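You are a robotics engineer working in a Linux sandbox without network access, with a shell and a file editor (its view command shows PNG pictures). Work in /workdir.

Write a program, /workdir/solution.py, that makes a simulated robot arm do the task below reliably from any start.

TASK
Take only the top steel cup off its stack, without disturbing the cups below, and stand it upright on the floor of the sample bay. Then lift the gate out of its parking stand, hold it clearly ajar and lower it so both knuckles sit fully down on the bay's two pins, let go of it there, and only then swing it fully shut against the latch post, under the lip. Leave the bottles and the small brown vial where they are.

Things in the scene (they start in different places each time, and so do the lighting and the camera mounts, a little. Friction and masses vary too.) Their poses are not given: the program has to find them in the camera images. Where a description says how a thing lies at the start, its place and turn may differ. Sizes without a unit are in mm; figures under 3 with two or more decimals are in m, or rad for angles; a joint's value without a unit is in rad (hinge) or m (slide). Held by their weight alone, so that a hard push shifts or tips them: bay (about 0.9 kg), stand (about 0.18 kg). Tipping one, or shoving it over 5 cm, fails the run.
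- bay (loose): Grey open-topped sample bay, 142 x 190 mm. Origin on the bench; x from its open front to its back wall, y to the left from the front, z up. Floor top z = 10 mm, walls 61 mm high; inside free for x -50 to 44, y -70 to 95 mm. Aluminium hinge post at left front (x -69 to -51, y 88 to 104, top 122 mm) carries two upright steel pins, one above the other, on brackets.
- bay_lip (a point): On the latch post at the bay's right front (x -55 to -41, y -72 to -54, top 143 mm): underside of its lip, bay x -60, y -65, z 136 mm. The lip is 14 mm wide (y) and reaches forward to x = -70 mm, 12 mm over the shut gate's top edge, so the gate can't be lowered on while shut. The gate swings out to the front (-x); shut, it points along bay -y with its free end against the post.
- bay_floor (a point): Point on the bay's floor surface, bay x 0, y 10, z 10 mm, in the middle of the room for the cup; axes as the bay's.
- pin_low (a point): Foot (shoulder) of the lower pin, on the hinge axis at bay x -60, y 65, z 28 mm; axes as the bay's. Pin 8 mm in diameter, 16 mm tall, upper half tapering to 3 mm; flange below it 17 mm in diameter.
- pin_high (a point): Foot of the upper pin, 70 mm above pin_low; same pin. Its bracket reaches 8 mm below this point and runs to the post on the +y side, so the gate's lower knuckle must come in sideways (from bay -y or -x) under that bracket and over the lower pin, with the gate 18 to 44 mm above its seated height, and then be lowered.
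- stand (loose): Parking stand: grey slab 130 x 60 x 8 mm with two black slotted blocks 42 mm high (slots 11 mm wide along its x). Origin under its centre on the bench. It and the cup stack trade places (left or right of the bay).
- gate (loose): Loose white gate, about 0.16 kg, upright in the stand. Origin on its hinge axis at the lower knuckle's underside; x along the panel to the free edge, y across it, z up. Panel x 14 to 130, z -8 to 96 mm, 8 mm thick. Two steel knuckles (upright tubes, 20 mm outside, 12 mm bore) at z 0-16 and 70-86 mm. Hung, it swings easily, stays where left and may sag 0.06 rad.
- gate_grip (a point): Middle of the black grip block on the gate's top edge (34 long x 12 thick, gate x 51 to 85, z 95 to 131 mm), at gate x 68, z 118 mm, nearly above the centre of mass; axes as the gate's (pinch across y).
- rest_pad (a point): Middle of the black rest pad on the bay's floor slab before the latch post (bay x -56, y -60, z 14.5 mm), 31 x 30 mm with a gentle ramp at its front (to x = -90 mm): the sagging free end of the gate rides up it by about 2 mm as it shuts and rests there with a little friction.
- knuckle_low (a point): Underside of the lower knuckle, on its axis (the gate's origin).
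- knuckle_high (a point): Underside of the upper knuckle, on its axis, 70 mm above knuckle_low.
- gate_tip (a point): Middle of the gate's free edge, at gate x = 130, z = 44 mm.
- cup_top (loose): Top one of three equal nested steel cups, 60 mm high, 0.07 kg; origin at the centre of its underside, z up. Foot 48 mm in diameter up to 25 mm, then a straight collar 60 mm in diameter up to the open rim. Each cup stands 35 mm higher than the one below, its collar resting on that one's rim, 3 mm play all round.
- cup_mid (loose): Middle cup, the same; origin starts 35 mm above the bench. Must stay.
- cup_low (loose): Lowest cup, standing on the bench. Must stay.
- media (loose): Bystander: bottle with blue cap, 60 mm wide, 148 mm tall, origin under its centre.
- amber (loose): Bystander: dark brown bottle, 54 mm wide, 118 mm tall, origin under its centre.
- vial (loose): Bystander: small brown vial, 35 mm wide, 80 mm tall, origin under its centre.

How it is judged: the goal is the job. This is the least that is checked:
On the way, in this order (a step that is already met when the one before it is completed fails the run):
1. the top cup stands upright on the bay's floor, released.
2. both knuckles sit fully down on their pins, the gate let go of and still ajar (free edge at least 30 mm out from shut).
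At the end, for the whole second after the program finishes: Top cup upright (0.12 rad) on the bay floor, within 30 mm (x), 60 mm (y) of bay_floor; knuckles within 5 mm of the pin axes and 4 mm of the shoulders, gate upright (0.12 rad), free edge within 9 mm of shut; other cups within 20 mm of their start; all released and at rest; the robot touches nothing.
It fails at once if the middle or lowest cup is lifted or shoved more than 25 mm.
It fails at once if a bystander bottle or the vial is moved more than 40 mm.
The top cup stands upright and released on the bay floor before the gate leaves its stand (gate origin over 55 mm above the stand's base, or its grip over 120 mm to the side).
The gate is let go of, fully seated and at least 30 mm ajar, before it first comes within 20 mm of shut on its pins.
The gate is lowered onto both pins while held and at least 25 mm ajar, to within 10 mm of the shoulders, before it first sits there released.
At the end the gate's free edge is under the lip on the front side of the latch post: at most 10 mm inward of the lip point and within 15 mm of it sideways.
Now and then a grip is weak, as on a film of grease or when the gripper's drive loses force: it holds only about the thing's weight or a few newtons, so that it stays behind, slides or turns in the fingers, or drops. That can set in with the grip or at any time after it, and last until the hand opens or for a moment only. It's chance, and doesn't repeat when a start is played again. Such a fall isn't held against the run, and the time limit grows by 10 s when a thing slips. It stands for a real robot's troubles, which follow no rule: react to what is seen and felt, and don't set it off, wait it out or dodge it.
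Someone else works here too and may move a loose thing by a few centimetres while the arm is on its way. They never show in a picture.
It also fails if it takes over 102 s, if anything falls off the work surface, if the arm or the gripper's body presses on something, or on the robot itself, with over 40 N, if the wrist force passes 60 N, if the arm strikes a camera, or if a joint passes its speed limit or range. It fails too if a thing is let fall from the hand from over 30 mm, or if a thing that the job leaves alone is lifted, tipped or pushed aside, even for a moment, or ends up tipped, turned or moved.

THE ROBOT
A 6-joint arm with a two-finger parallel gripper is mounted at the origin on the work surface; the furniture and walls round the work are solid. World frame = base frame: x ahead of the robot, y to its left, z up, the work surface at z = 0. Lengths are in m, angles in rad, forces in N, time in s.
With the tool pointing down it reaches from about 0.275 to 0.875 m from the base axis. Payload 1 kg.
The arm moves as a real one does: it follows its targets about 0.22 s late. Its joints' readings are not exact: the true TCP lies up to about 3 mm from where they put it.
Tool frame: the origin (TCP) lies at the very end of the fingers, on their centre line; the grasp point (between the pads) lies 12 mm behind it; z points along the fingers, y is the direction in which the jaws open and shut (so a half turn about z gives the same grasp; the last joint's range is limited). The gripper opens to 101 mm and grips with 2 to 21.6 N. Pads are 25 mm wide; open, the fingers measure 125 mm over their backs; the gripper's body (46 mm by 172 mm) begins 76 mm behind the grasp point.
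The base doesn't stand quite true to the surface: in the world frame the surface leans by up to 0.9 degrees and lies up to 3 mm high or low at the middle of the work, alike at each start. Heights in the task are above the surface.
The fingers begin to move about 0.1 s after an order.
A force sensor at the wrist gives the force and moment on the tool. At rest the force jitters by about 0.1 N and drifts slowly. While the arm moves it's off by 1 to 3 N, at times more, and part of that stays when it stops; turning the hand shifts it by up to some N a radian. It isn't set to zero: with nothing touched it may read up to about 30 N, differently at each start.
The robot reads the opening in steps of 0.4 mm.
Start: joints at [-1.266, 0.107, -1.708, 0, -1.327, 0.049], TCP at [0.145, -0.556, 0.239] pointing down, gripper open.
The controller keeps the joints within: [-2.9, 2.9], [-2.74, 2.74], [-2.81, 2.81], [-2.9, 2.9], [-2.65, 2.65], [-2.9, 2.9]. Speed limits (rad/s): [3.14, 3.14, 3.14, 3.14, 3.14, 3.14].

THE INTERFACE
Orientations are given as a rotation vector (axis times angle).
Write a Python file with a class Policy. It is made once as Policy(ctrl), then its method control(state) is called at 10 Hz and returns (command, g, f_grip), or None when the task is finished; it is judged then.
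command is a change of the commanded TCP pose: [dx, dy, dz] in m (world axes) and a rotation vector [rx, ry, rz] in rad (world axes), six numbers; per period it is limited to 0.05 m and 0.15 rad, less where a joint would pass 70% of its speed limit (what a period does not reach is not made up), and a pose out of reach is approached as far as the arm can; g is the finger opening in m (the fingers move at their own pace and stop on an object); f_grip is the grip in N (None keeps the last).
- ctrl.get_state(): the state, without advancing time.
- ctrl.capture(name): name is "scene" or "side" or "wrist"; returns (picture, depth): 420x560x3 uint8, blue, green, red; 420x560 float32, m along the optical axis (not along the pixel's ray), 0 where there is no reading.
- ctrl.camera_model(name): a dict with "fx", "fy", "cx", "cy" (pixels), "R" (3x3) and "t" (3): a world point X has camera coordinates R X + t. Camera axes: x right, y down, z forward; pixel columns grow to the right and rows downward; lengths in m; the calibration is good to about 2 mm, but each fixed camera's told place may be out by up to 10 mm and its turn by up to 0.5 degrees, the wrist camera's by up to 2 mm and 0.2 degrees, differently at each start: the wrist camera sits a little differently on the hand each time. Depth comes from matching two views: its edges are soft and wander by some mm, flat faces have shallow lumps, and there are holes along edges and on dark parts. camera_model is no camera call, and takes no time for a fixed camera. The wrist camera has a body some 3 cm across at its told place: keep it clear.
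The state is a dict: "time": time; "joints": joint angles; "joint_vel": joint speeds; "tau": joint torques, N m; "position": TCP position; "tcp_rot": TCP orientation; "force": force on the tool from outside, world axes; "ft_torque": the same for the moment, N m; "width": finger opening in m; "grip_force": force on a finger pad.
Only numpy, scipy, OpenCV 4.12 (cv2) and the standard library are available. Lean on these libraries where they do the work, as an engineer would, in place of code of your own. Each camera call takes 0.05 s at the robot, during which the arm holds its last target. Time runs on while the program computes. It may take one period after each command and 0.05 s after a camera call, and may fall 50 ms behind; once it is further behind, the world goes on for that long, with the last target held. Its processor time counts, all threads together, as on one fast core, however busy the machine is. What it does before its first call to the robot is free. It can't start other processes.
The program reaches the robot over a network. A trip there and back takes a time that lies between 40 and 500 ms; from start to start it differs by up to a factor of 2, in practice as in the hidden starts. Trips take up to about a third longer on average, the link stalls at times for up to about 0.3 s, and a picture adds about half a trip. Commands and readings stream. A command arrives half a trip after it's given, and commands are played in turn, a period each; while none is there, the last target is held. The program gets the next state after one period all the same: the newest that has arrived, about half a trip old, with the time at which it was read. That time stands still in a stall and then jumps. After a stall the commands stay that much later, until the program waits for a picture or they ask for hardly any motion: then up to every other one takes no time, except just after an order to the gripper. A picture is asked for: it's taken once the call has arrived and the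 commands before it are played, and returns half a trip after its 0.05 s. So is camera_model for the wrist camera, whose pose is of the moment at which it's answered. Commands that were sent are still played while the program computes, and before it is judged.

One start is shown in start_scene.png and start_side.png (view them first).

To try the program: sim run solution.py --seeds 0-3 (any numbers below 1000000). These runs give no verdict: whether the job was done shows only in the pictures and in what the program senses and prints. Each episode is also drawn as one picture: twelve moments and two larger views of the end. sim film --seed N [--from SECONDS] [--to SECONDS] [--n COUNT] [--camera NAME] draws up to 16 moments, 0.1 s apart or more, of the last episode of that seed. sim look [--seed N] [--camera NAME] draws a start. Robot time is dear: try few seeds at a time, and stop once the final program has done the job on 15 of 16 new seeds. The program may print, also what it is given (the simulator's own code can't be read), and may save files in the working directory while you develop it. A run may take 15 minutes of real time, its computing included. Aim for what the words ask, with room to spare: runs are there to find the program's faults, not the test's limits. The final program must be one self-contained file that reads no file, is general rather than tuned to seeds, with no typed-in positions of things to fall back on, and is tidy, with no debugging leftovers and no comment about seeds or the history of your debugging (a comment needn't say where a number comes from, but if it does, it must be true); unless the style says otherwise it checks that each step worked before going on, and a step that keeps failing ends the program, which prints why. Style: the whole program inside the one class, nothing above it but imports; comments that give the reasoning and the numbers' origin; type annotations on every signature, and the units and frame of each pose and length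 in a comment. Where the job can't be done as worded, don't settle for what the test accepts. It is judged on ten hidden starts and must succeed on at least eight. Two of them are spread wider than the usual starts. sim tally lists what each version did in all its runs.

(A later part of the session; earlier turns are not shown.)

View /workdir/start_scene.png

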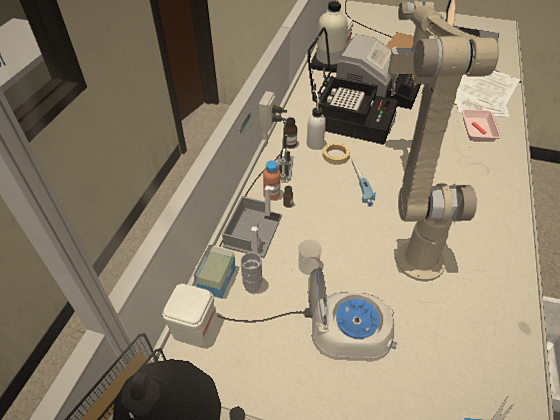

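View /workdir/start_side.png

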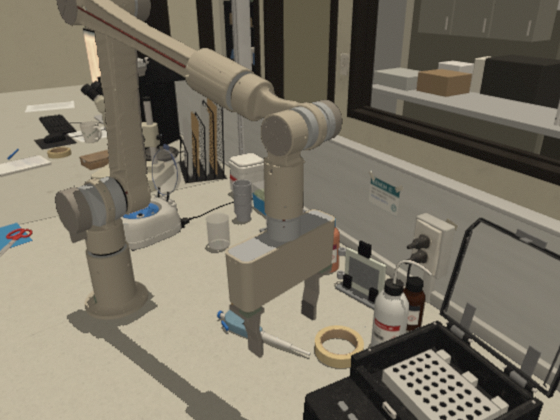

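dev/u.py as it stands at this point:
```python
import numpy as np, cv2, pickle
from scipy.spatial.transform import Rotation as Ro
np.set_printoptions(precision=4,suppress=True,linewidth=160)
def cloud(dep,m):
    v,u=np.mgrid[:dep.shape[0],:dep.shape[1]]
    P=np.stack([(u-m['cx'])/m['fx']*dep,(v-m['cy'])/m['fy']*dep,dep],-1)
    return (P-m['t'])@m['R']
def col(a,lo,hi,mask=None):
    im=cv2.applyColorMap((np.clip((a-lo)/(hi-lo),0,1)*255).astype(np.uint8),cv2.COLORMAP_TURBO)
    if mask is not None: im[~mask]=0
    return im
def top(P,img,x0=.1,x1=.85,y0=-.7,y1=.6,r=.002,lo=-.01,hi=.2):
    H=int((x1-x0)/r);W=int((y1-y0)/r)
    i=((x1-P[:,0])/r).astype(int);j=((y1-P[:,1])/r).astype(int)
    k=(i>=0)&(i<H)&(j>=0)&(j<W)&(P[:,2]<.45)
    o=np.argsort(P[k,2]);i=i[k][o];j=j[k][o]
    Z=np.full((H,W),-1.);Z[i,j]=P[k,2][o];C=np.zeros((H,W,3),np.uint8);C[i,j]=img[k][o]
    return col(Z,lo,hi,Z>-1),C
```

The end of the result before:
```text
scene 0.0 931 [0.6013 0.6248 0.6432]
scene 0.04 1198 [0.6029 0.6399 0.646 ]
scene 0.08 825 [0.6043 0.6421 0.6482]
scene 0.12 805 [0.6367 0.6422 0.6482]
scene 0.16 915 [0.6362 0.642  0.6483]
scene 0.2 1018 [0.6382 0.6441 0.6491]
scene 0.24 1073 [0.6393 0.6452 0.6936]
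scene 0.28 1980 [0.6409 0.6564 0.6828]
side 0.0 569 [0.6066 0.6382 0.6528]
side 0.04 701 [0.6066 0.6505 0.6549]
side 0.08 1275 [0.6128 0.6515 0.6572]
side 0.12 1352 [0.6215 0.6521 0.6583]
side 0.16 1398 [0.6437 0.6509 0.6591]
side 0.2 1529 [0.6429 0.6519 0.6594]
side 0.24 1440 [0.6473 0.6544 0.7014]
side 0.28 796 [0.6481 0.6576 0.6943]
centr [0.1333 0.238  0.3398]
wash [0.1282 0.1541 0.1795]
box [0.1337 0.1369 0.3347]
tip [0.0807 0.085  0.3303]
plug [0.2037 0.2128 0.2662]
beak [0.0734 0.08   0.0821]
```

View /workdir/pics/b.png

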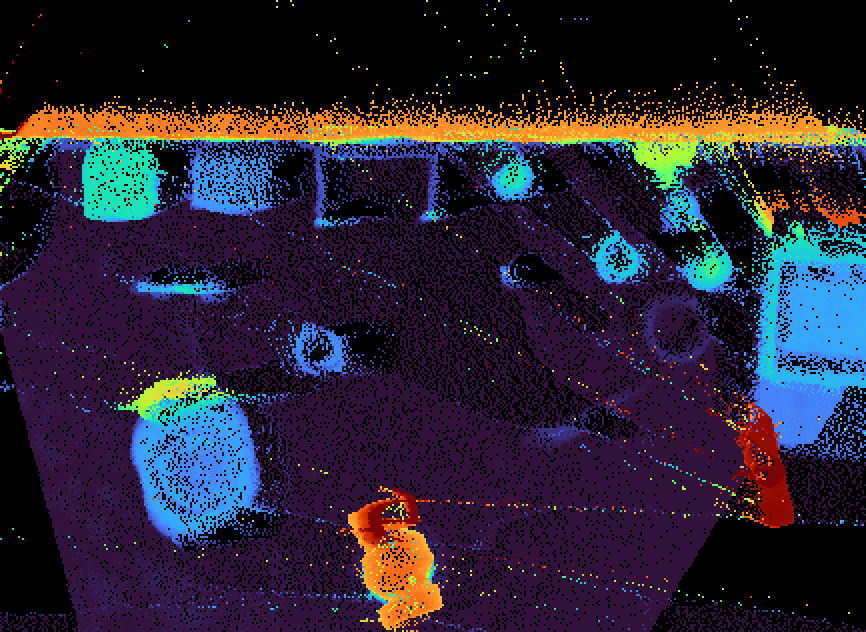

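```bash
cd /workdir; cat > dev/probe1.py <<'E'
import numpy as np, pickle, time, os
from scipy.spatial.transform import Rotation as Ro
np.set_printoptions(precision=4,suppress=True,linewidth=160)
def down(yaw): return Ro.from_euler('z',yaw)*Ro.from_euler('x',np.pi)
class Policy:
    def __init__(s, ctrl):
        s.c=ctrl; st=ctrl.get_state(); s.p=st['position'].copy(); s.r=Ro.from_rotvec(st['tcp_rot']); s.g=.1
        s.log=[];s.pics=[]; s.gen=s.run()
    def control(s,state):
        s.st=state; s.log.append((state,s.p.copy(),s.r.as_rotvec()))
        return next(s.gen,None)
    def move(s,p,r,v=.3):
        p0,r0=s.p.copy(),s.r; w=(r*r0.inv()).as_rotvec(); p=np.array(p)
        n=int(max(np.linalg.norm(p-p0)/v,np.linalg.norm(w)/.9,.3)*15)
        for i in range(1,n+1):
            u=i/n;u=u*u*(3-2*u)
            q=p0+u*(p-p0);rr=Ro.from_rotvec(w*u)*r0
            c=np.r_[q-s.p,(rr*s.r.inv()).as_rotvec()];s.p,s.r=q,rr
            yield c,s.g,None
    def wait(s,n):
        for i in range(n): yield np.zeros(6),s.g,None
    def snap(s):
        yield from s.wait(8)
        t=s.st['time'];a=s.c.capture('wrist');m=s.c.camera_model('wrist');st=s.c.get_state();s.pics.append((a,m,st))
        R=Ro.from_rotvec(st['tcp_rot'])
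        print(round(t,2),round(st['time'],2),'err',st['position']-s.p,(R*s.r.inv()).as_rotvec(),'he',R.inv().apply(-m['R'].T@m['t']-st['position']),(R.inv()*Ro.from_matrix(m['R'].T)).as_rotvec(),st['force'])
    def run(s):
        yield from s.move(s.p+[0,0,.08],s.r)
        yield from s.move([.44,-.25,.28],down(0)); yield from s.snap()
        yield from s.move([.47,0,.30],down(0)); yield from s.snap()
        yield from s.move([.44,.28,.28],down(0)); yield from s.snap()
        yield from s.move([.47,.03,.2],down(0)); yield from s.snap()
        yield from s.move([.42,.03,.2],down(.8)); yield from s.snap()
        n=len([f for f in os.listdir('/workdir/data') if f.startswith('p1_')])
        pickle.dump((s.log,s.pics),open(f'/workdir/data/p1_{n}.pkl','wb'))
E
sim run dev/probe1.py --seeds 0-2; ls data
```

```text
seed 0: ran (14.49 s)
  peaks (forces smoothed over 0.04 s; joint_speed as a share of its limit): {'wrist_N': 1.38, 'joint_speed': 0.28}
  printed:
    3.26 3.57 err [ 0.0012 -0.0061  0.0075] [-0.0018 -0.0138  0.0007] he [ 0.069  -0.0179 -0.1479] [-0.2073 -0.2078  1.5603] [ -5.237    3.2244 -13.7668]
    5.54 5.86 err [ 0.0012 -0.0062  0.0075] [-0.0019 -0.0137  0.0006] he [ 0.069  -0.0179 -0.1479] [-0.2073 -0.2078  1.5603] [ -5.3266   3.3107 -13.7844]
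    8.06 8.33 err [ 0.0012 -0.0062  0.0075] [-0.0019 -0.0139  0.0006] he [ 0.069  -0.0179 -0.1479] [-0.2073 -0.2078  1.5603] [ -4.9704   3.0331 -13.7532]
    10.43 10.74 err [ 0.0012 -0.006   0.0075] [-0.0017 -0.0138  0.0008] he [ 0.069  -0.0179 -0.1479] [-0.2073 -0.2078  1.5603] [ -5.1595   3.2581 -13.5442]
    12.86 13.16 err [ 0.0012 -0.0061  0.0075] [ 0.0086 -0.0109  0.0008] he [ 0.069  -0.0179 -0.1479] [-0.2073 -0.2078  1.5603] [ -5.2826  -3.4152 -13.6832]
seed 1: ran (15.07 s)
  peaks (forces smoothed over 0.04 s; joint_speed as a share of its limit): {'wrist_N': 1.3, 'joint_speed': 0.28}
  printed:
    3.23 3.63 err [ 0.0012 -0.0061  0.0075] [-0.0018 -0.0138  0.0007] he [ 0.069  -0.0179 -0.1479] [-0.2073 -0.2078  1.5603] [ 3.0347 -0.195  -3.3567]
    5.66 6.09 err [ 0.0012 -0.0062  0.0075] [-0.0019 -0.0137  0.0007] he [ 0.069  -0.0179 -0.1479] [-0.2073 -0.2078  1.5603] [ 2.7049 -0.4788 -3.3296]
    8.28 8.68 err [ 0.0012 -0.0062  0.0075] [-0.0019 -0.0139  0.0007] he [ 0.069  -0.0179 -0.1479] [-0.2073 -0.2078  1.5603] [ 2.9796 -0.5238 -3.2   ]
    10.78 11.18 err [ 0.0012 -0.0061  0.0075] [-0.0017 -0.0138  0.0008] he [ 0.069  -0.0179 -0.1479] [-0.2073 -0.2078  1.5603] [ 3.4672 -0.3056 -3.4855]
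    13.31 13.72 err [ 0.0012 -0.0061  0.0075] [ 0.0086 -0.0109  0.0008] he [ 0.069  -0.0179 -0.1479] [-0.2073 -0.2078  1.5603] [-0.4087  2.353  -3.347 ]
seed 2: ran (14.63 s)
  peaks (forces smoothed over 0.04 s; joint_speed as a share of its limit): {'wrist_N': 1.17, 'joint_speed': 0.28}
  printed:
    3.25 3.64 err [ 0.0012 -0.0061  0.0075] [-0.0018 -0.0138  0.0007] he [ 0.069  -0.0179 -0.1479] [-0.2073 -0.2078  1.5603] [ -0.4333  -0.5957 -11.3483]
    5.64 5.94 err [ 0.0012 -0.0062  0.0075] [-0.0019 -0.0137  0.0006] he [ 0.069  -0.0179 -0.1479] [-0.2073 -0.2078  1.5603] [ -1.2639  -0.1169 -11.1597]
    8.15 8.48 err [ 0.0012 -0.0062  0.0075] [-0.0019 -0.0139  0.0007] he [ 0.069  -0.0179 -0.1479] [-0.2073 -0.2078  1.5603] [ -0.6064  -0.5081 -11.6413]
    10.58 10.89 err [ 0.0012 -0.006   0.0075] [-0.0017 -0.0138  0.0009] he [ 0.069  -0.0179 -0.1479] [-0.2073 -0.2078  1.5603] [ -0.5932  -0.5511 -11.4906]
    12.99 13.29 err [ 0.0012 -0.0061  0.0075] [ 0.0086 -0.0109  0.0008] he [ 0.069  -0.0179 -0.1479] [-0.2073 -0.2078  1.5603] [ -2.3933   0.0485 -11.3276]
seed 0 drawn, picture: /workdir/pics/film_4_0.png
seed 1 drawn, picture: /workdir/pics/film_4_1.png
seed 2 drawn, picture: /workdir/pics/film_4_2.png
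3 run
p0.pkl
p1_0.pkl
p1_1.pkl
p1_2.pkl
```

```bash
cd /workdir/dev; cat > a2.py <<'E'
from u import *
for n in range(3):
    log,pics=pickle.load(open(f'../data/p1_{n}.pkl','rb'))
    rows=[]
    for (im,dep),m,st in pics:
        P=cloud(dep,m);rows.append(np.hstack([im,col(P[...,2],-.01,.16,dep>0)]))
    cv2.imwrite(f'../pics/a{n}.png',np.vstack([np.hstack(rows[:1]+rows[3:4]),np.hstack(rows[1:2]+rows[4:5]),np.hstack(rows[2:3]*2)]))
log,pics=pickle.load(open(f'../data/p1_0.pkl','rb'))
for st,p,r in log[:45]: print(round(st['time'],2),st['position'],p,st['force'],st['ft_torque'])
E
python3 a2.py
```

View /workdir/pics/a0.png

View /workdir/pics/a2.png

```text
0.0 [ 0.1443 -0.5502  0.231 ] [ 0.1443 -0.5502  0.231 ] [ -0.3204  -2.8094 -11.4471] [ 0.0477 -0.1755  0.0427]
0.03 [ 0.1443 -0.5501  0.2308] [ 0.1443 -0.5502  0.2435] [ -0.5212  -2.8528 -11.7083] [ 0.0583 -0.1692  0.045 ]
0.03 [ 0.1443 -0.55    0.2308] [ 0.1443 -0.5502  0.271 ] [ -0.4728  -2.789  -11.524 ] [ 0.0589 -0.1815  0.041 ]
0.25 [ 0.1443 -0.5506  0.2355] [ 0.1443 -0.5502  0.2985] [  0.2632  -3.4414 -11.4367] [ 0.0732 -0.1841  0.0446]
0.35 [ 0.1449 -0.5536  0.2454] [ 0.1443 -0.5502  0.311 ] [ -1.1523  -3.5964 -12.2039] [ 0.0492 -0.1848  0.0514]
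0.45 [ 0.145  -0.5538  0.2583] [ 0.1462 -0.5482  0.3108] [  0.2536  -3.3216 -14.0282] [ 0.0828 -0.1674  0.0361]
0.53 [ 0.1454 -0.5554  0.2767] [ 0.1518 -0.5425  0.3102] [  0.2476  -2.955  -11.6092] [ 0.0639 -0.1779  0.0561]
0.66 [ 0.1457 -0.5572  0.3022] [ 0.1607 -0.5336  0.3093] [ -0.5803  -1.6238 -10.4545] [ 0.0452 -0.1752  0.0482]
0.74 [ 0.1462 -0.5562  0.3103] [ 0.1724 -0.5217  0.3081] [ -0.5917  -3.1775 -11.1555] [ 0.0599 -0.1675  0.047 ]
0.85 [ 0.1492 -0.5521  0.3136] [ 0.1866 -0.5072  0.3066] [ -0.622   -2.9683 -11.5663] [ 0.0722 -0.1507  0.0323]
0.95 [ 0.1553 -0.5466  0.3159] [ 0.2029 -0.4907  0.3049] [ -0.7207  -2.9311 -10.9221] [ 0.0568 -0.146   0.041 ]
1.05 [ 0.1642 -0.5376  0.3162] [ 0.2209 -0.4724  0.303 ] [ -0.1918  -3.7418 -11.0785] [ 0.0626 -0.1479  0.036 ]
1.16 [ 0.177  -0.5247  0.3149] [ 0.2403 -0.4527  0.3009] [ -1.3943  -3.6782 -10.9276] [ 0.0669 -0.1497  0.0401]
1.26 [ 0.1913 -0.5104  0.314 ] [ 0.2607 -0.432   0.2988] [ -1.3546  -4.4186 -12.3734] [ 0.0812 -0.1542  0.0425]
1.36 [ 0.2076 -0.4942  0.3126] [ 0.2816 -0.4108  0.2966] [ -1.4262  -3.3033 -14.4352] [ 0.0992 -0.1434  0.0305]
1.44 [ 0.2225 -0.4793  0.3113] [ 0.3027 -0.3894  0.2944] [ -0.4166  -1.7568 -13.5156] [ 0.1104 -0.1475  0.0333]
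1.56 [ 0.2448 -0.4569  0.3092] [ 0.3236 -0.3682  0.2922] [ -0.2709   0.0302 -12.7145] [ 0.1348 -0.1428  0.0243]
1.66 [ 0.2649 -0.4366  0.3072] [ 0.3439 -0.3475  0.2901] [ -1.294   -2.4766 -12.5158] [ 0.1479 -0.1332  0.0258]
1.76 [ 0.2855 -0.4158  0.3052] [ 0.3633 -0.3278  0.288 ] [  1.3538  -4.0281 -12.2703] [ 0.1626 -0.1287  0.0226]
1.84 [ 0.3028 -0.3983  0.3034] [ 0.3814 -0.3095  0.2861] [  2.163   -1.3963 -12.3777] [ 0.1727 -0.1102  0.0084]
1.96 [ 0.3267 -0.3739  0.3009] [ 0.3977 -0.2929  0.2844] [ -1.7336  -1.3161 -10.9139] [ 0.1695 -0.0929  0.0073]
2.06 [ 0.3465 -0.3536  0.2988] [ 0.4119 -0.2785  0.2829] [  0.7698  -2.8053 -13.2693] [ 0.1891 -0.1031  0.003 ]
2.15 [ 0.3638 -0.3358  0.297 ] [ 0.4236 -0.2666  0.2817] [ -0.6142  -1.2212 -12.4109] [ 0.1846 -0.0828  0.0077]
2.24 [ 0.3799 -0.3191  0.2958] [ 0.4325 -0.2576  0.2808] [ -1.4686  -0.0077 -11.1058] [ 0.1993 -0.0825 -0.0083]
2.36 [ 0.3978 -0.2994  0.2929] [ 0.4381 -0.252   0.2802] [ -0.6991   0.6369 -11.8779] [ 0.2183 -0.0495 -0.0042]
2.45 [ 0.4101 -0.2862  0.2909] [ 0.44 -0.25  0.28] [ -1.2001  -0.452  -12.136 ] [ 0.2154 -0.0539 -0.0055]
2.55 [ 0.4216 -0.2744  0.2899] [ 0.44 -0.25  0.28] [ -1.6409  -0.6189 -10.6934] [ 0.2232 -0.057  -0.0108]
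2.64 [ 0.4296 -0.2664  0.289 ] [ 0.44 -0.25  0.28] [ -0.4893  -0.7584 -12.2248] [ 0.2236 -0.0463 -0.0009]
2.76 [ 0.4361 -0.2603  0.2881] [ 0.44 -0.25  0.28] [ -0.1638   1.2594 -12.8679] [ 0.2123 -0.0333 -0.0009]
2.85 [ 0.4386 -0.2582  0.2877] [ 0.44 -0.25  0.28] [ -1.3194   0.1324 -11.9035] [ 0.2087 -0.029  -0.0172]
2.95 [ 0.4399 -0.2571  0.2876] [ 0.44 -0.25  0.28] [ -0.9725  -0.6245 -11.7215] [ 0.2069 -0.0294 -0.0147]
3.05 [ 0.4405 -0.2568  0.2875] [ 0.44 -0.25  0.28] [ -0.7827  -0.7911 -11.645 ] [ 0.1967 -0.0245 -0.0141]
3.13 [ 0.4408 -0.2566  0.2875] [ 0.44 -0.25  0.28] [ -0.7876  -0.4656 -11.731 ] [ 0.2093 -0.0218 -0.0068]
3.25 [ 0.4409 -0.2564  0.2875] [ 0.44 -0.25  0.28] [ -0.7127  -0.7689 -11.6127] [ 0.1979 -0.0206 -0.013 ]
3.72 [ 0.4412 -0.2561  0.2875] [ 0.4406 -0.2451  0.2804] [ -0.6783  -0.8045 -11.419 ] [ 0.1975 -0.0236 -0.0059]
3.83 [ 0.4412 -0.2561  0.2875] [ 0.4422 -0.2315  0.2815] [ -0.7596  -0.6705 -11.3208] [ 0.1832 -0.0098 -0.003 ]
3.93 [ 0.442  -0.2546  0.2876] [ 0.4447 -0.2109  0.2831] [ -0.1885  -0.6495 -11.2655] [ 0.1594 -0.0216 -0.0028]
4.03 [ 0.4428 -0.2482  0.2885] [ 0.4478 -0.1852  0.2852] [  0.7885  -1.5365 -12.3711] [ 0.1563 -0.0066 -0.0134]
4.12 [ 0.4441 -0.2378  0.2893] [ 0.4513 -0.156   0.2875] [ -1.6315  -1.8598 -10.7067] [ 0.1445 -0.0099 -0.0259]
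4.24 [ 0.4471 -0.2145  0.2913] [ 0.455 -0.125  0.29 ] [ -0.6633  -1.3308 -11.7258] [ 0.1542 -0.0091 -0.0121]
4.34 [ 0.4504 -0.1905  0.2935] [ 0.4587 -0.094   0.2925] [  0.0572  -0.2755 -11.436 ] [ 0.1887 -0.0197 -0.0036]
4.44 [ 0.4538 -0.1643  0.2958] [ 0.4622 -0.0648  0.2948] [ -0.6333  -0.8054 -11.7291] [ 0.1688 -0.007  -0.0066]
4.51 [ 0.4563 -0.1451  0.2974] [ 0.4653 -0.0391  0.2969] [-3.4512  0.507  -9.4167] [ 0.1877 -0.0237 -0.0264]
4.63 [ 0.4609 -0.1085  0.3005] [ 0.4678 -0.0185  0.2985] [-1.0488 -0.2425 -9.5412] [ 0.2232 -0.0211 -0.01  ]
4.73 [ 0.464  -0.0813  0.3028] [ 0.4694 -0.0049  0.2996] [ 1.1467 -1.1384 -9.2723] [ 0.2005 -0.0153 -0.0137]
```

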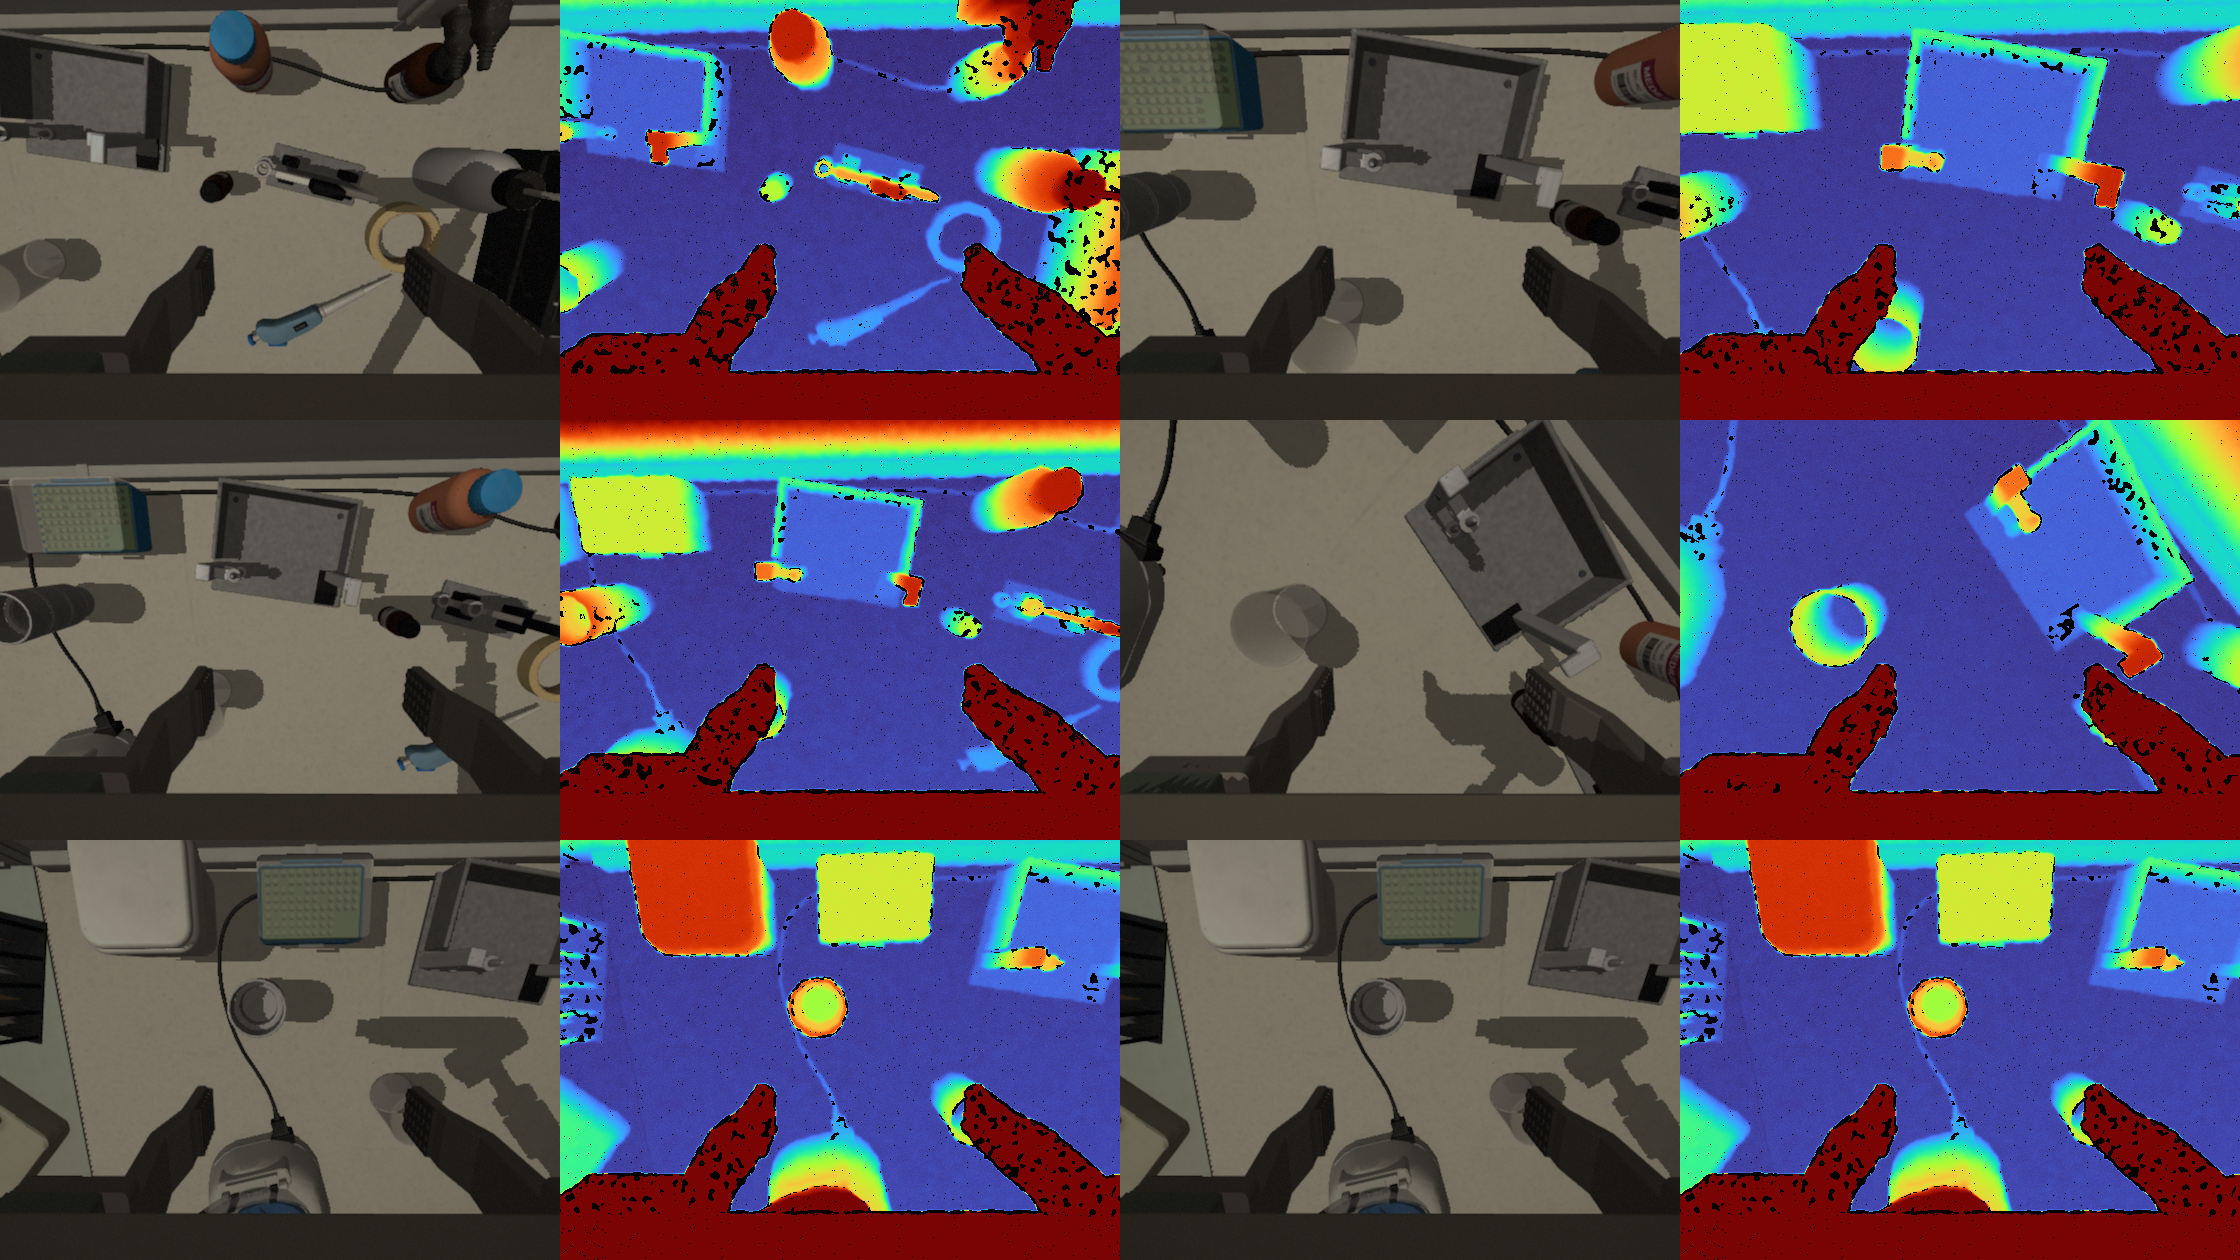

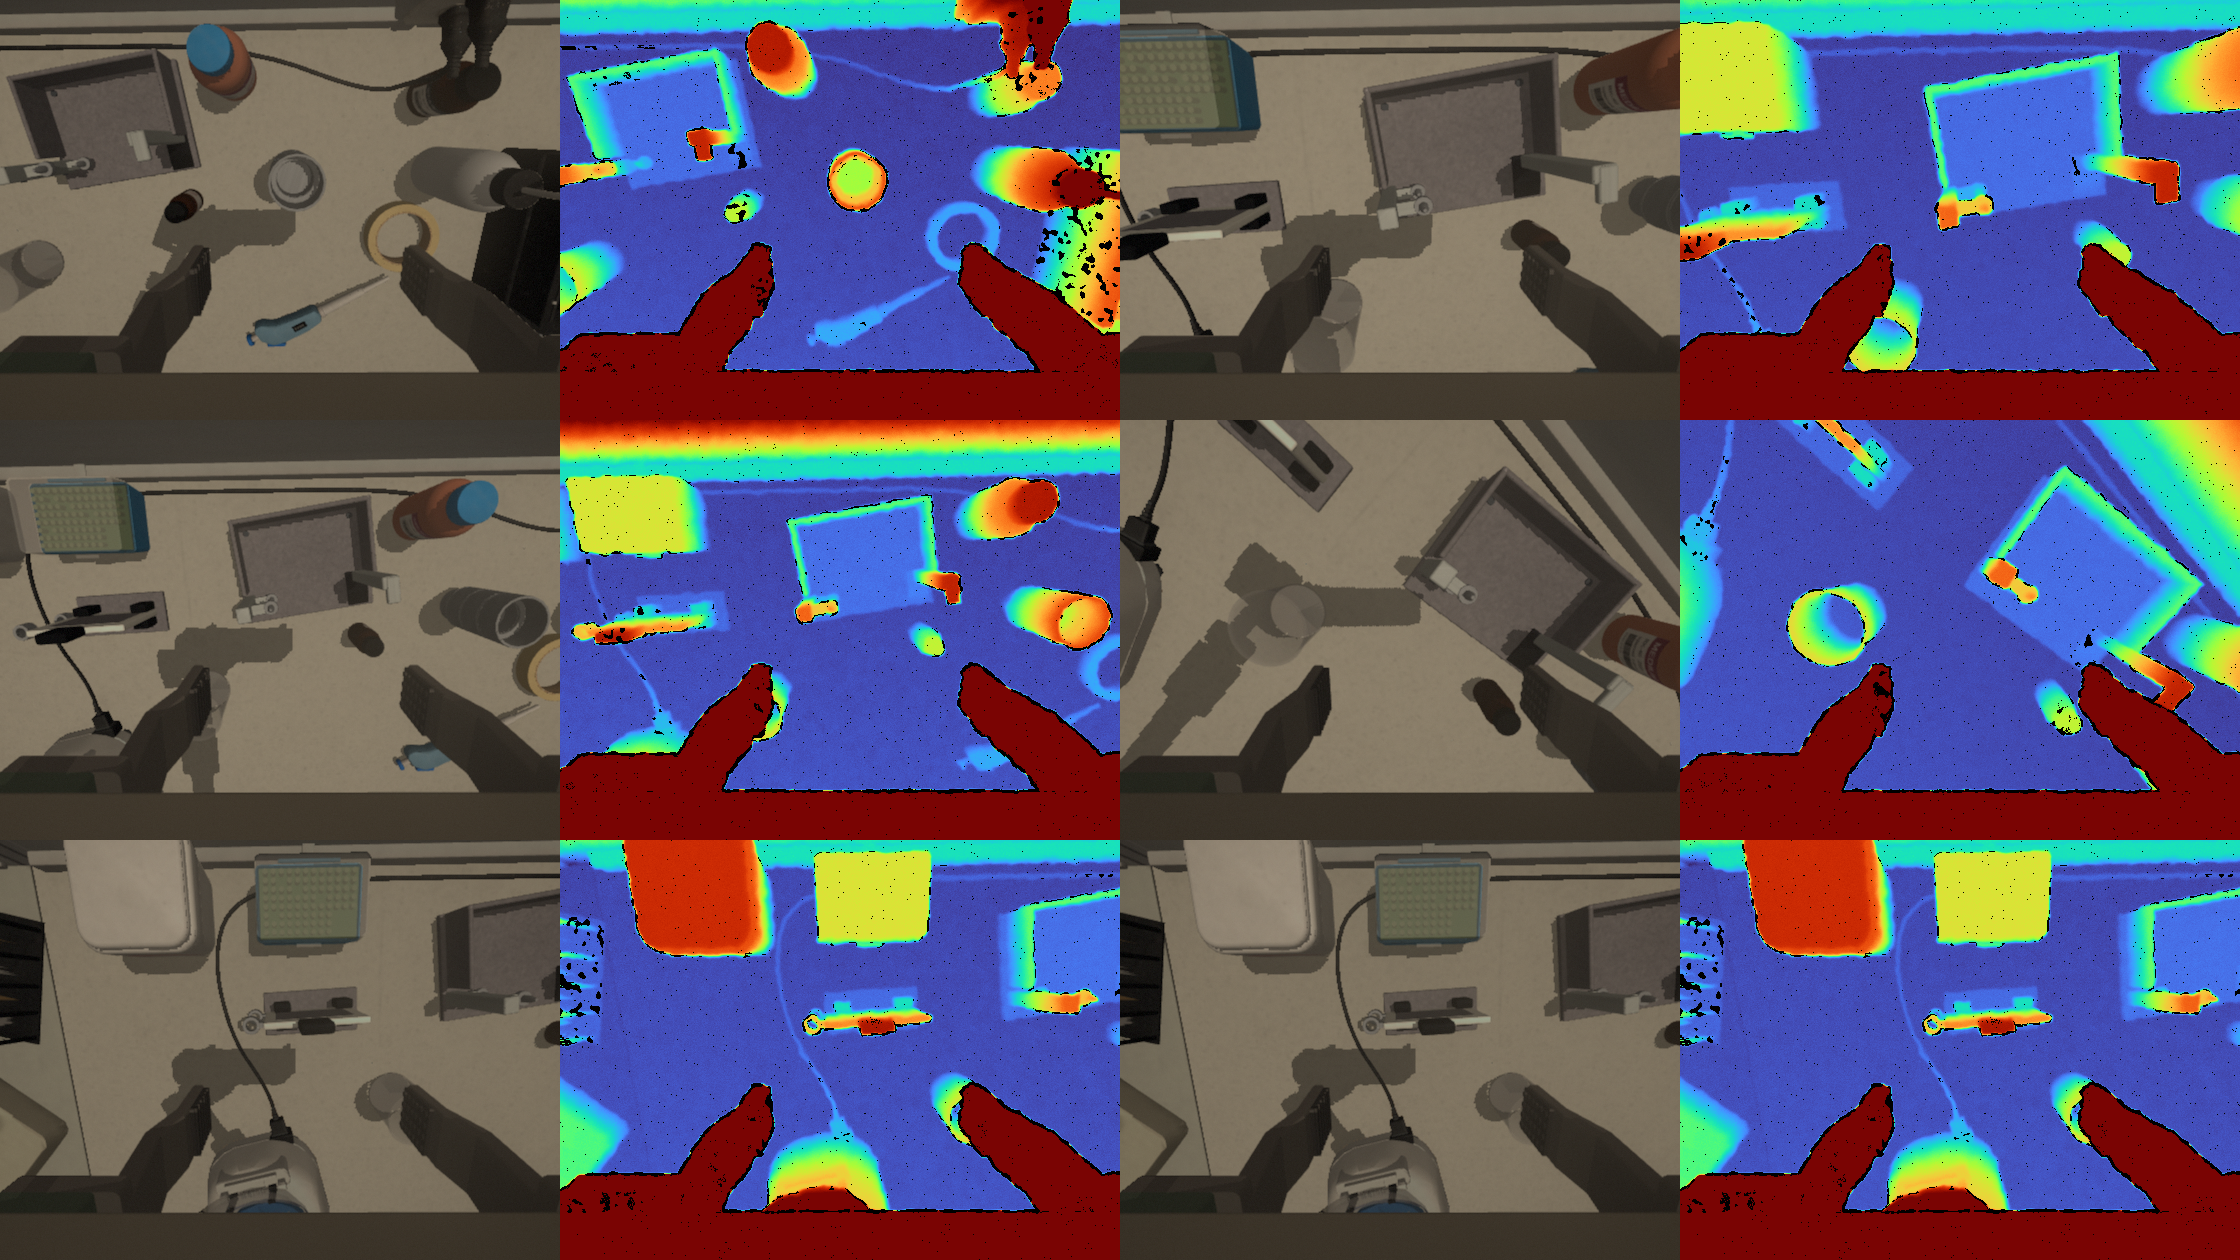

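```bash
cd /workdir/dev; cat > a3.py <<'E'
from u import *
for n in range(3):
    log,pics=pickle.load(open(f'../data/p1_{n}.pkl','rb'))
    for (im,dep),m,st in pics:
        P=cloud(dep,m)[dep>0];P=P[abs(P[:,2])<.012]
        for th in [.006,.003,.002,.002]:
            A=np.c_[P[:,0]-.5,P[:,1],np.ones(len(P))];c=np.linalg.lstsq(A,P[:,2],rcond=None)[0];r=P[:,2]-A@c;P=P[abs(r)<th]
        print(n,c,r.std().round(5))
log,pics=pickle.load(open(f'../data/p1_0.pkl','rb'))
out=[]
for k,(x,y) in [(3,(170,110)),(4,(260,20)),(0,(240,120))]:
    (im,dep),m,st=pics[k];P=cloud(dep,m)
    f=lambda a:cv2.resize(a[y:y+110,x:x+160],None,fx=5,fy=5,interpolation=0)
    out.append(np.hstack([f(cv2.convertScaleAbs(im,alpha=1.8)),f(col(P[...,2],.08,.15,dep>0))]))
cv2.imwrite('../pics/a.png',np.vstack(out))
E
python3 a3.py
```

View /workdir/pics/a.png

```text
0 [-0.0095 -0.0003 -0.0017] 0.00082
0 [-0.0077 -0.0012 -0.0004] 0.00084
0 [-0.0053 -0.0015  0.0011] 0.00083
0 [-0.0073 -0.0012 -0.0003] 0.00075
0 [-0.0061 -0.0011 -0.0002] 0.00076
1 [-0.0102  0.0039  0.0002] 0.00083
1 [-0.0083  0.0031  0.0005] 0.00084
1 [-0.006   0.0028  0.0008] 0.00083
1 [-0.0077  0.0033  0.0005] 0.00074
1 [-0.0095  0.0014  0.0004] 0.00074
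2 [-0.0104  0.0019  0.0017] 0.00082
2 [-0.0084  0.0011  0.0026] 0.00084
2 [-0.0063  0.0009  0.0033] 0.00084
2 [-0.0082  0.0012  0.002 ] 0.00076
2 [-0.0085 -0.0002  0.0021] 0.00076
```

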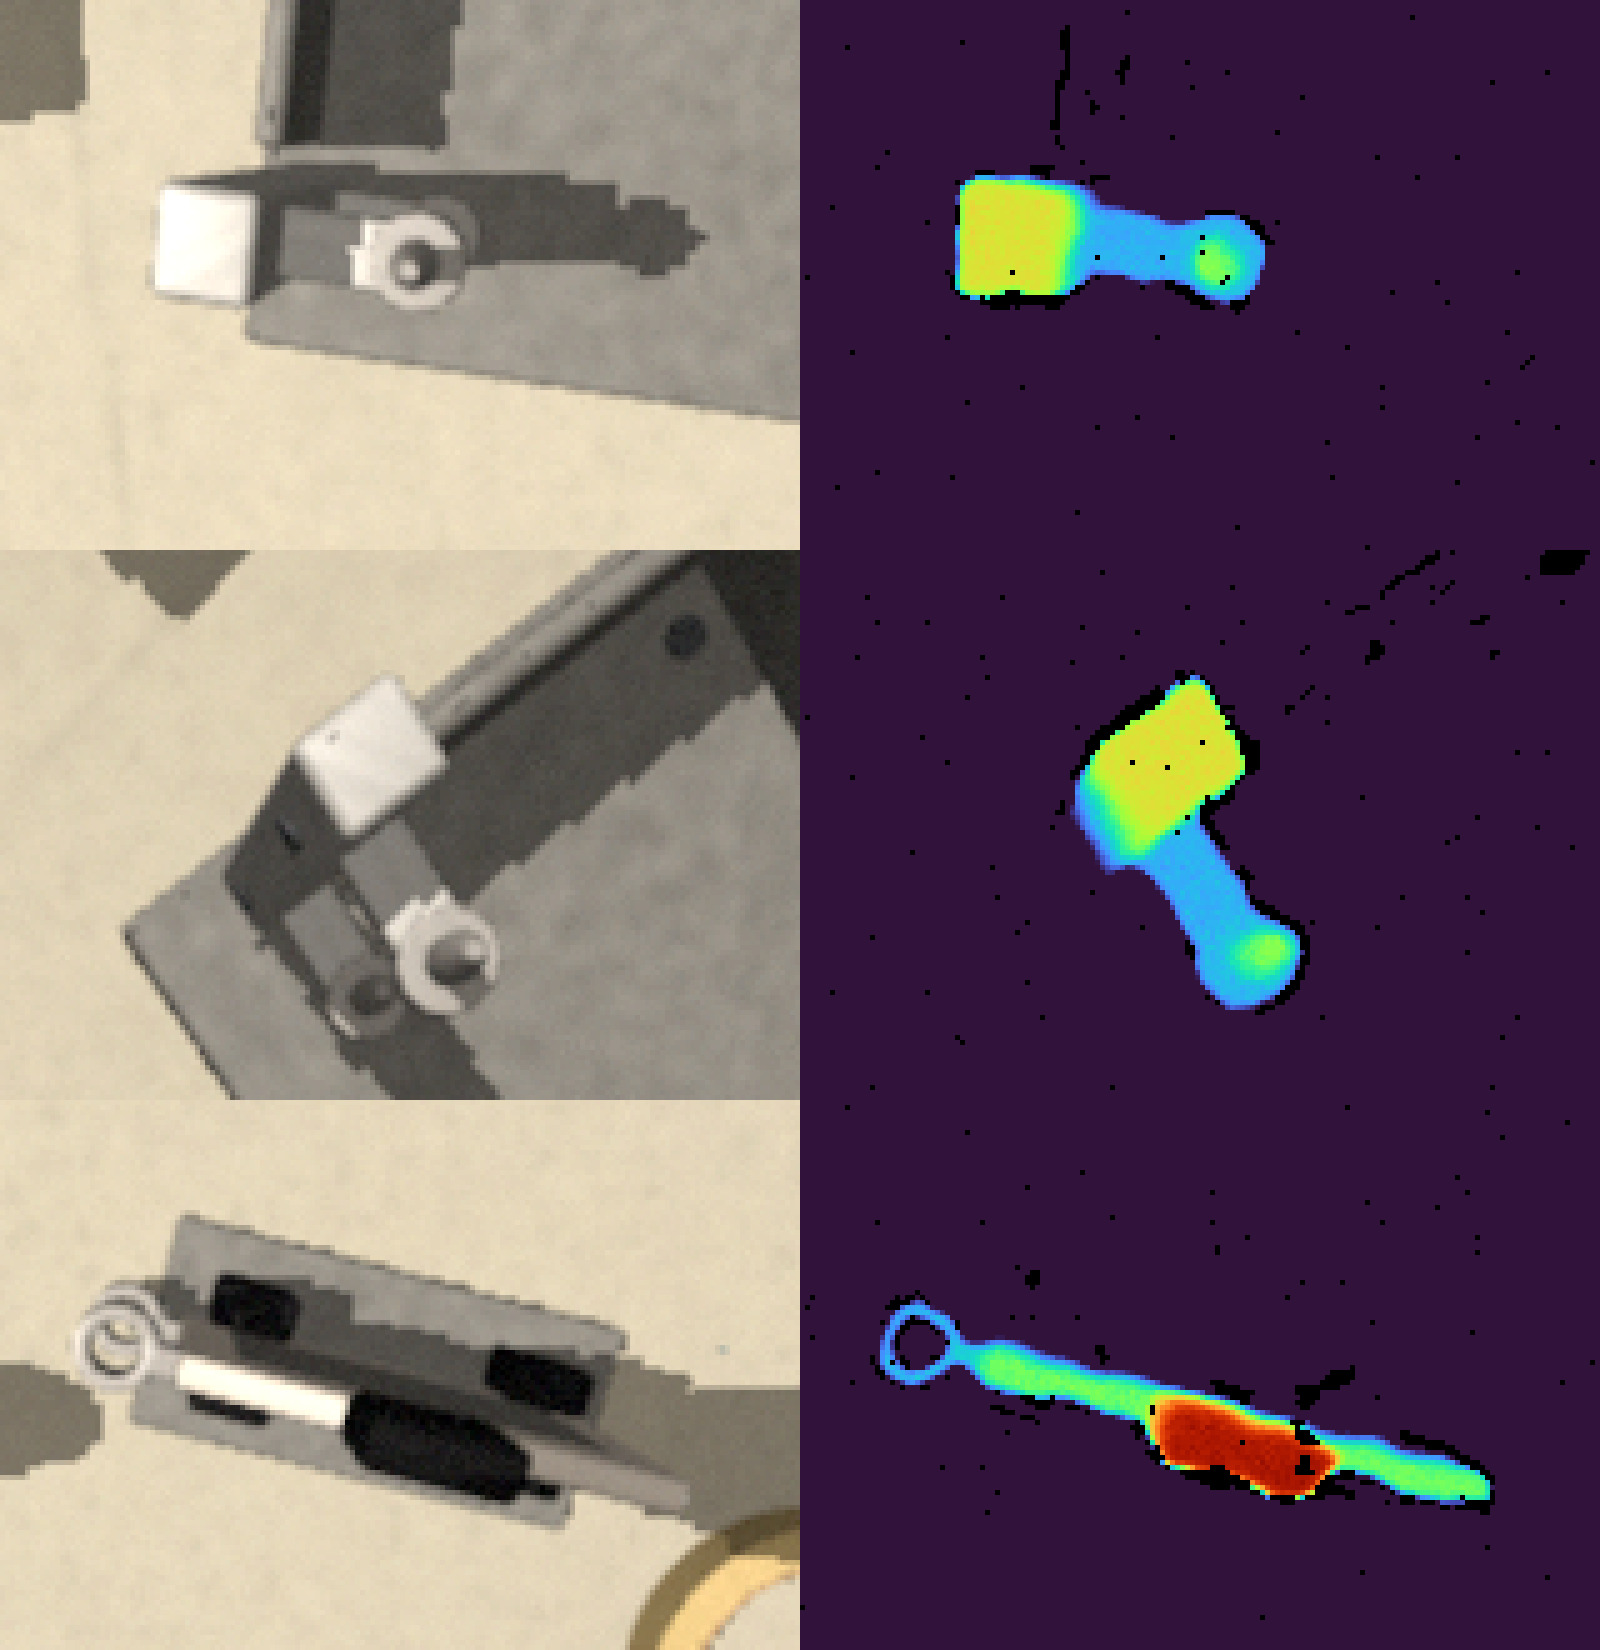

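```bash
cd /workdir/dev; cat > a4.py <<'E'
from u import *
log,pics=pickle.load(open(f'../data/p1_0.pkl','rb'))
(im,dep),m,st=pics[3];P=cloud(dep,m);R=Ro.from_rotvec(st['tcp_rot']).as_matrix()
Q=((P-st['position'])@R)[(dep>0)&(dep<.18)]*1000
for z in range(-110,5,6):
    q=Q[(abs(Q[:,2]-z)<3)&(Q[:,0]<40)]
    for s in (1,-1):
        qq=q[q[:,1]*s>0]
        if len(qq)>10: print(z,s,'x',np.percentile(qq[:,0],[2,90]).round(),'y',np.percentile(abs(qq[:,1]),[2,98]).round(),end=' | ')
    print()
# ortho of bay
def w(u,v,z,m):
    c=-m['R'].T@m['t'];d=m['R'].T@[(u-m['cx'])/m['fx'],(v-m['cy'])/m['fy'],1];return c+d*(z-c[2])/d[2]
pin=w(170+413/5-.5,110+262/5-.5,.098,m);
k=(dep>0)&(P[...,2]>.138)&(P[...,2]<.146)&(P[...,0]<.53)&(abs(P[...,1])<.1);lip=P[k].mean(0);print(pin,lip)
yaw=np.arctan2(*(lip-pin)[[1,0]])-np.arctan2(-128,5);print(yaw)
Rb=Ro.from_euler('z',yaw).as_matrix();o=pin-Rb@[-.06,.065,.098]
print(o)
outs=[]
for z in (.010,.061,.143):
    g=np.mgrid[80:-110:-.25,130:-100:-.25].transpose(1,2,0)/1000
    X=np.concatenate([g,np.full(g.shape[:2]+(1,),z)],-1)@Rb.T+o
    C=X@m['R'].T+m['t'];u=(C[...,0]/C[...,2]*m['fx']+m['cx']).astype('f4');v=(C[...,1]/C[...,2]*m['fy']+m['cy']).astype('f4')
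    a=cv2.remap(cv2.convertScaleAbs(im,alpha=1.7),u,v,1)
    for x in range(-100,81,20): cv2.line(a,(0,(80-x)*4),(920,(80-x)*4),(0,0,255),1);cv2.putText(a,str(x),(0,(80-x)*4),0,.5,(0,0,255))
    for y in range(-100,131,20): cv2.line(a,((130-y)*4,0),((130-y)*4,760),(0,0,255),1);cv2.putText(a,str(y),((130-y)*4,750),0,.5,(0,0,255))
    outs.append(a)
cv2.imwrite('../pics/a.png',np.hstack(outs[:2]))
(im,dep),m,st=pics[0];P=cloud(dep,m)[dep>0]
q=P[(abs(P[:,1]+.3)<.08)&(abs(P[:,0]-.45)<.05)];h,e=np.histogram(q[:,2],np.arange(-.005,.16,.002));print(*[f'{a*1000+1:.0f}:{b}' for a,b in zip(e,h)])
(im,dep),m,st=pics[2];P=cloud(dep,m)[dep>0]
q=P[(abs(P[:,1]-.32)<.04)&(abs(P[:,0]-.47)<.04)];h,e=np.histogram(q[:,2],np.arange(-.005,.16,.002));print(*[f'{a*1000+1:.0f}:{b}' for a,b in zip(e,h)])
E
python3 a4.py
```

View /workdir/pics/a.png

```text
-110 -1 x [21. 22.] y [ 4. 62.] | 
-104 1 x [19. 21.] y [ 1. 34.] | -104 -1 x [19. 21.] y [ 1. 67.] | 
-98 1 x [19. 20.] y [ 1. 38.] | -98 -1 x [19. 20.] y [ 1. 72.] | 
-92 1 x [14. 19.] y [ 2. 45.] | -92 -1 x [15. 19.] y [ 6. 80.] | 
-86 1 x [ 9. 16.] y [ 6. 53.] | -86 -1 x [11. 18.] y [33. 82.] | 
-80 1 x [ 4. 16.] y [12. 55.] | -80 -1 x [ 5. 17.] y [18. 83.] | 
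-74 1 x [-1. 11.] y [48. 58.] | -74 -1 x [-1. 12.] y [22. 88.] | 
-68 1 x [-5. 11.] y [52. 61.] | -68 -1 x [-6. 11.] y [54. 81.] | 
-62 1 x [-11.  11.] y [53. 63.] | -62 -1 x [-11.  11.] y [48. 76.] | 
-56 1 x [-13.  11.] y [54. 66.] | -56 -1 x [-15.  11.] y [56. 68.] | 
-50 1 x [-15.  11.] y [54. 62.] | -50 -1 x [-13.  11.] y [56. 68.] | 
-44 1 x [-15.  11.] y [53. 64.] | -44 -1 x [-15.  11.] y [55. 68.] | 
-38 1 x [-18.  10.] y [52. 65.] | -38 -1 x [-16.  11.] y [54. 73.] | 
-32 1 x [-19.  10.] y [51. 67.] | -32 -1 x [-27.  11.] y [53. 66.] | 
-26 1 x [-23.  10.] y [49. 68.] | -26 -1 x [-16.  11.] y [50. 71.] | 
-20 1 x [-17.  10.] y [48. 88.] | -20 -1 x [-32.  11.] y [50. 70.] | 
-14 1 x [-25.  10.] y [49. 70.] | -14 -1 x [-22.  11.] y [50. 67.] | 
-8 1 x [-43.  10.] y [49. 73.] | -8 -1 x [-29.  11.] y [50. 71.] | 
-2 1 x [-65.  10.] y [49. 89.] | -2 -1 x [-48.  11.] y [51. 87.] | 
4 1 x [-39.   7.] y [52. 89.] | 4 -1 x [-44.   7.] y [ 51. 125.] | 
[0.5147 0.062  0.098 ] [ 0.5021 -0.0658  0.1421]
-0.13749467934836335
[ 0.5652 -0.0106 -0.    ]
-4:73 -2:1650 0:1487 2:223 4:189 6:871 8:441 10:96 12:54 14:49 16:49 18:50 20:35 22:38 24:34 26:31 28:36 30:30 32:39 34:32 36:44 38:77 40:142 42:62 44:22 46:22 48:19 50:20 52:20 54:19 56:20 58:9 60:16 62:13 64:18 66:25 68:19 70:19 72:19 74:20 76:14 78:25 80:15 82:21 84:21 86:28 88:28 90:26 92:29 94:35 96:46 98:44 100:42 102:36 104:33 106:50 108:89 110:168 112:73 114:9 116:11 118:6 120:3 122:10 124:8 126:8 128:7 130:15 132:14 134:14 136:10 138:21 140:25 142:34 144:80 146:174 148:8 150:0 152:0 154:0 156:0 158:0
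-4:0 -2:16 0:255 2:198 4:42 6:14 8:16 10:18 12:12 14:18 16:9 18:8 20:4 22:7 24:8 26:5 28:3 30:3 32:3 34:4 36:2 38:5 40:1 42:4 44:3 46:5 48:4 50:5 52:0 54:3 56:4 58:1 60:2 62:2 64:1 66:1 68:0 70:2 72:1 74:385 76:431 78:62 80:41 82:34 84:29 86:41 88:28 90:31 92:30 94:50 96:65 98:116 100:308 102:112 104:70 106:61 108:52 110:40 112:42 114:49 116:47 118:49 120:62 122:70 124:90 126:126 128:72 130:3 132:0 134:0 136:0 138:0 140:0 142:0 144:0 146:0 148:0 150:0 152:0 154:0 156:0 158:0
```

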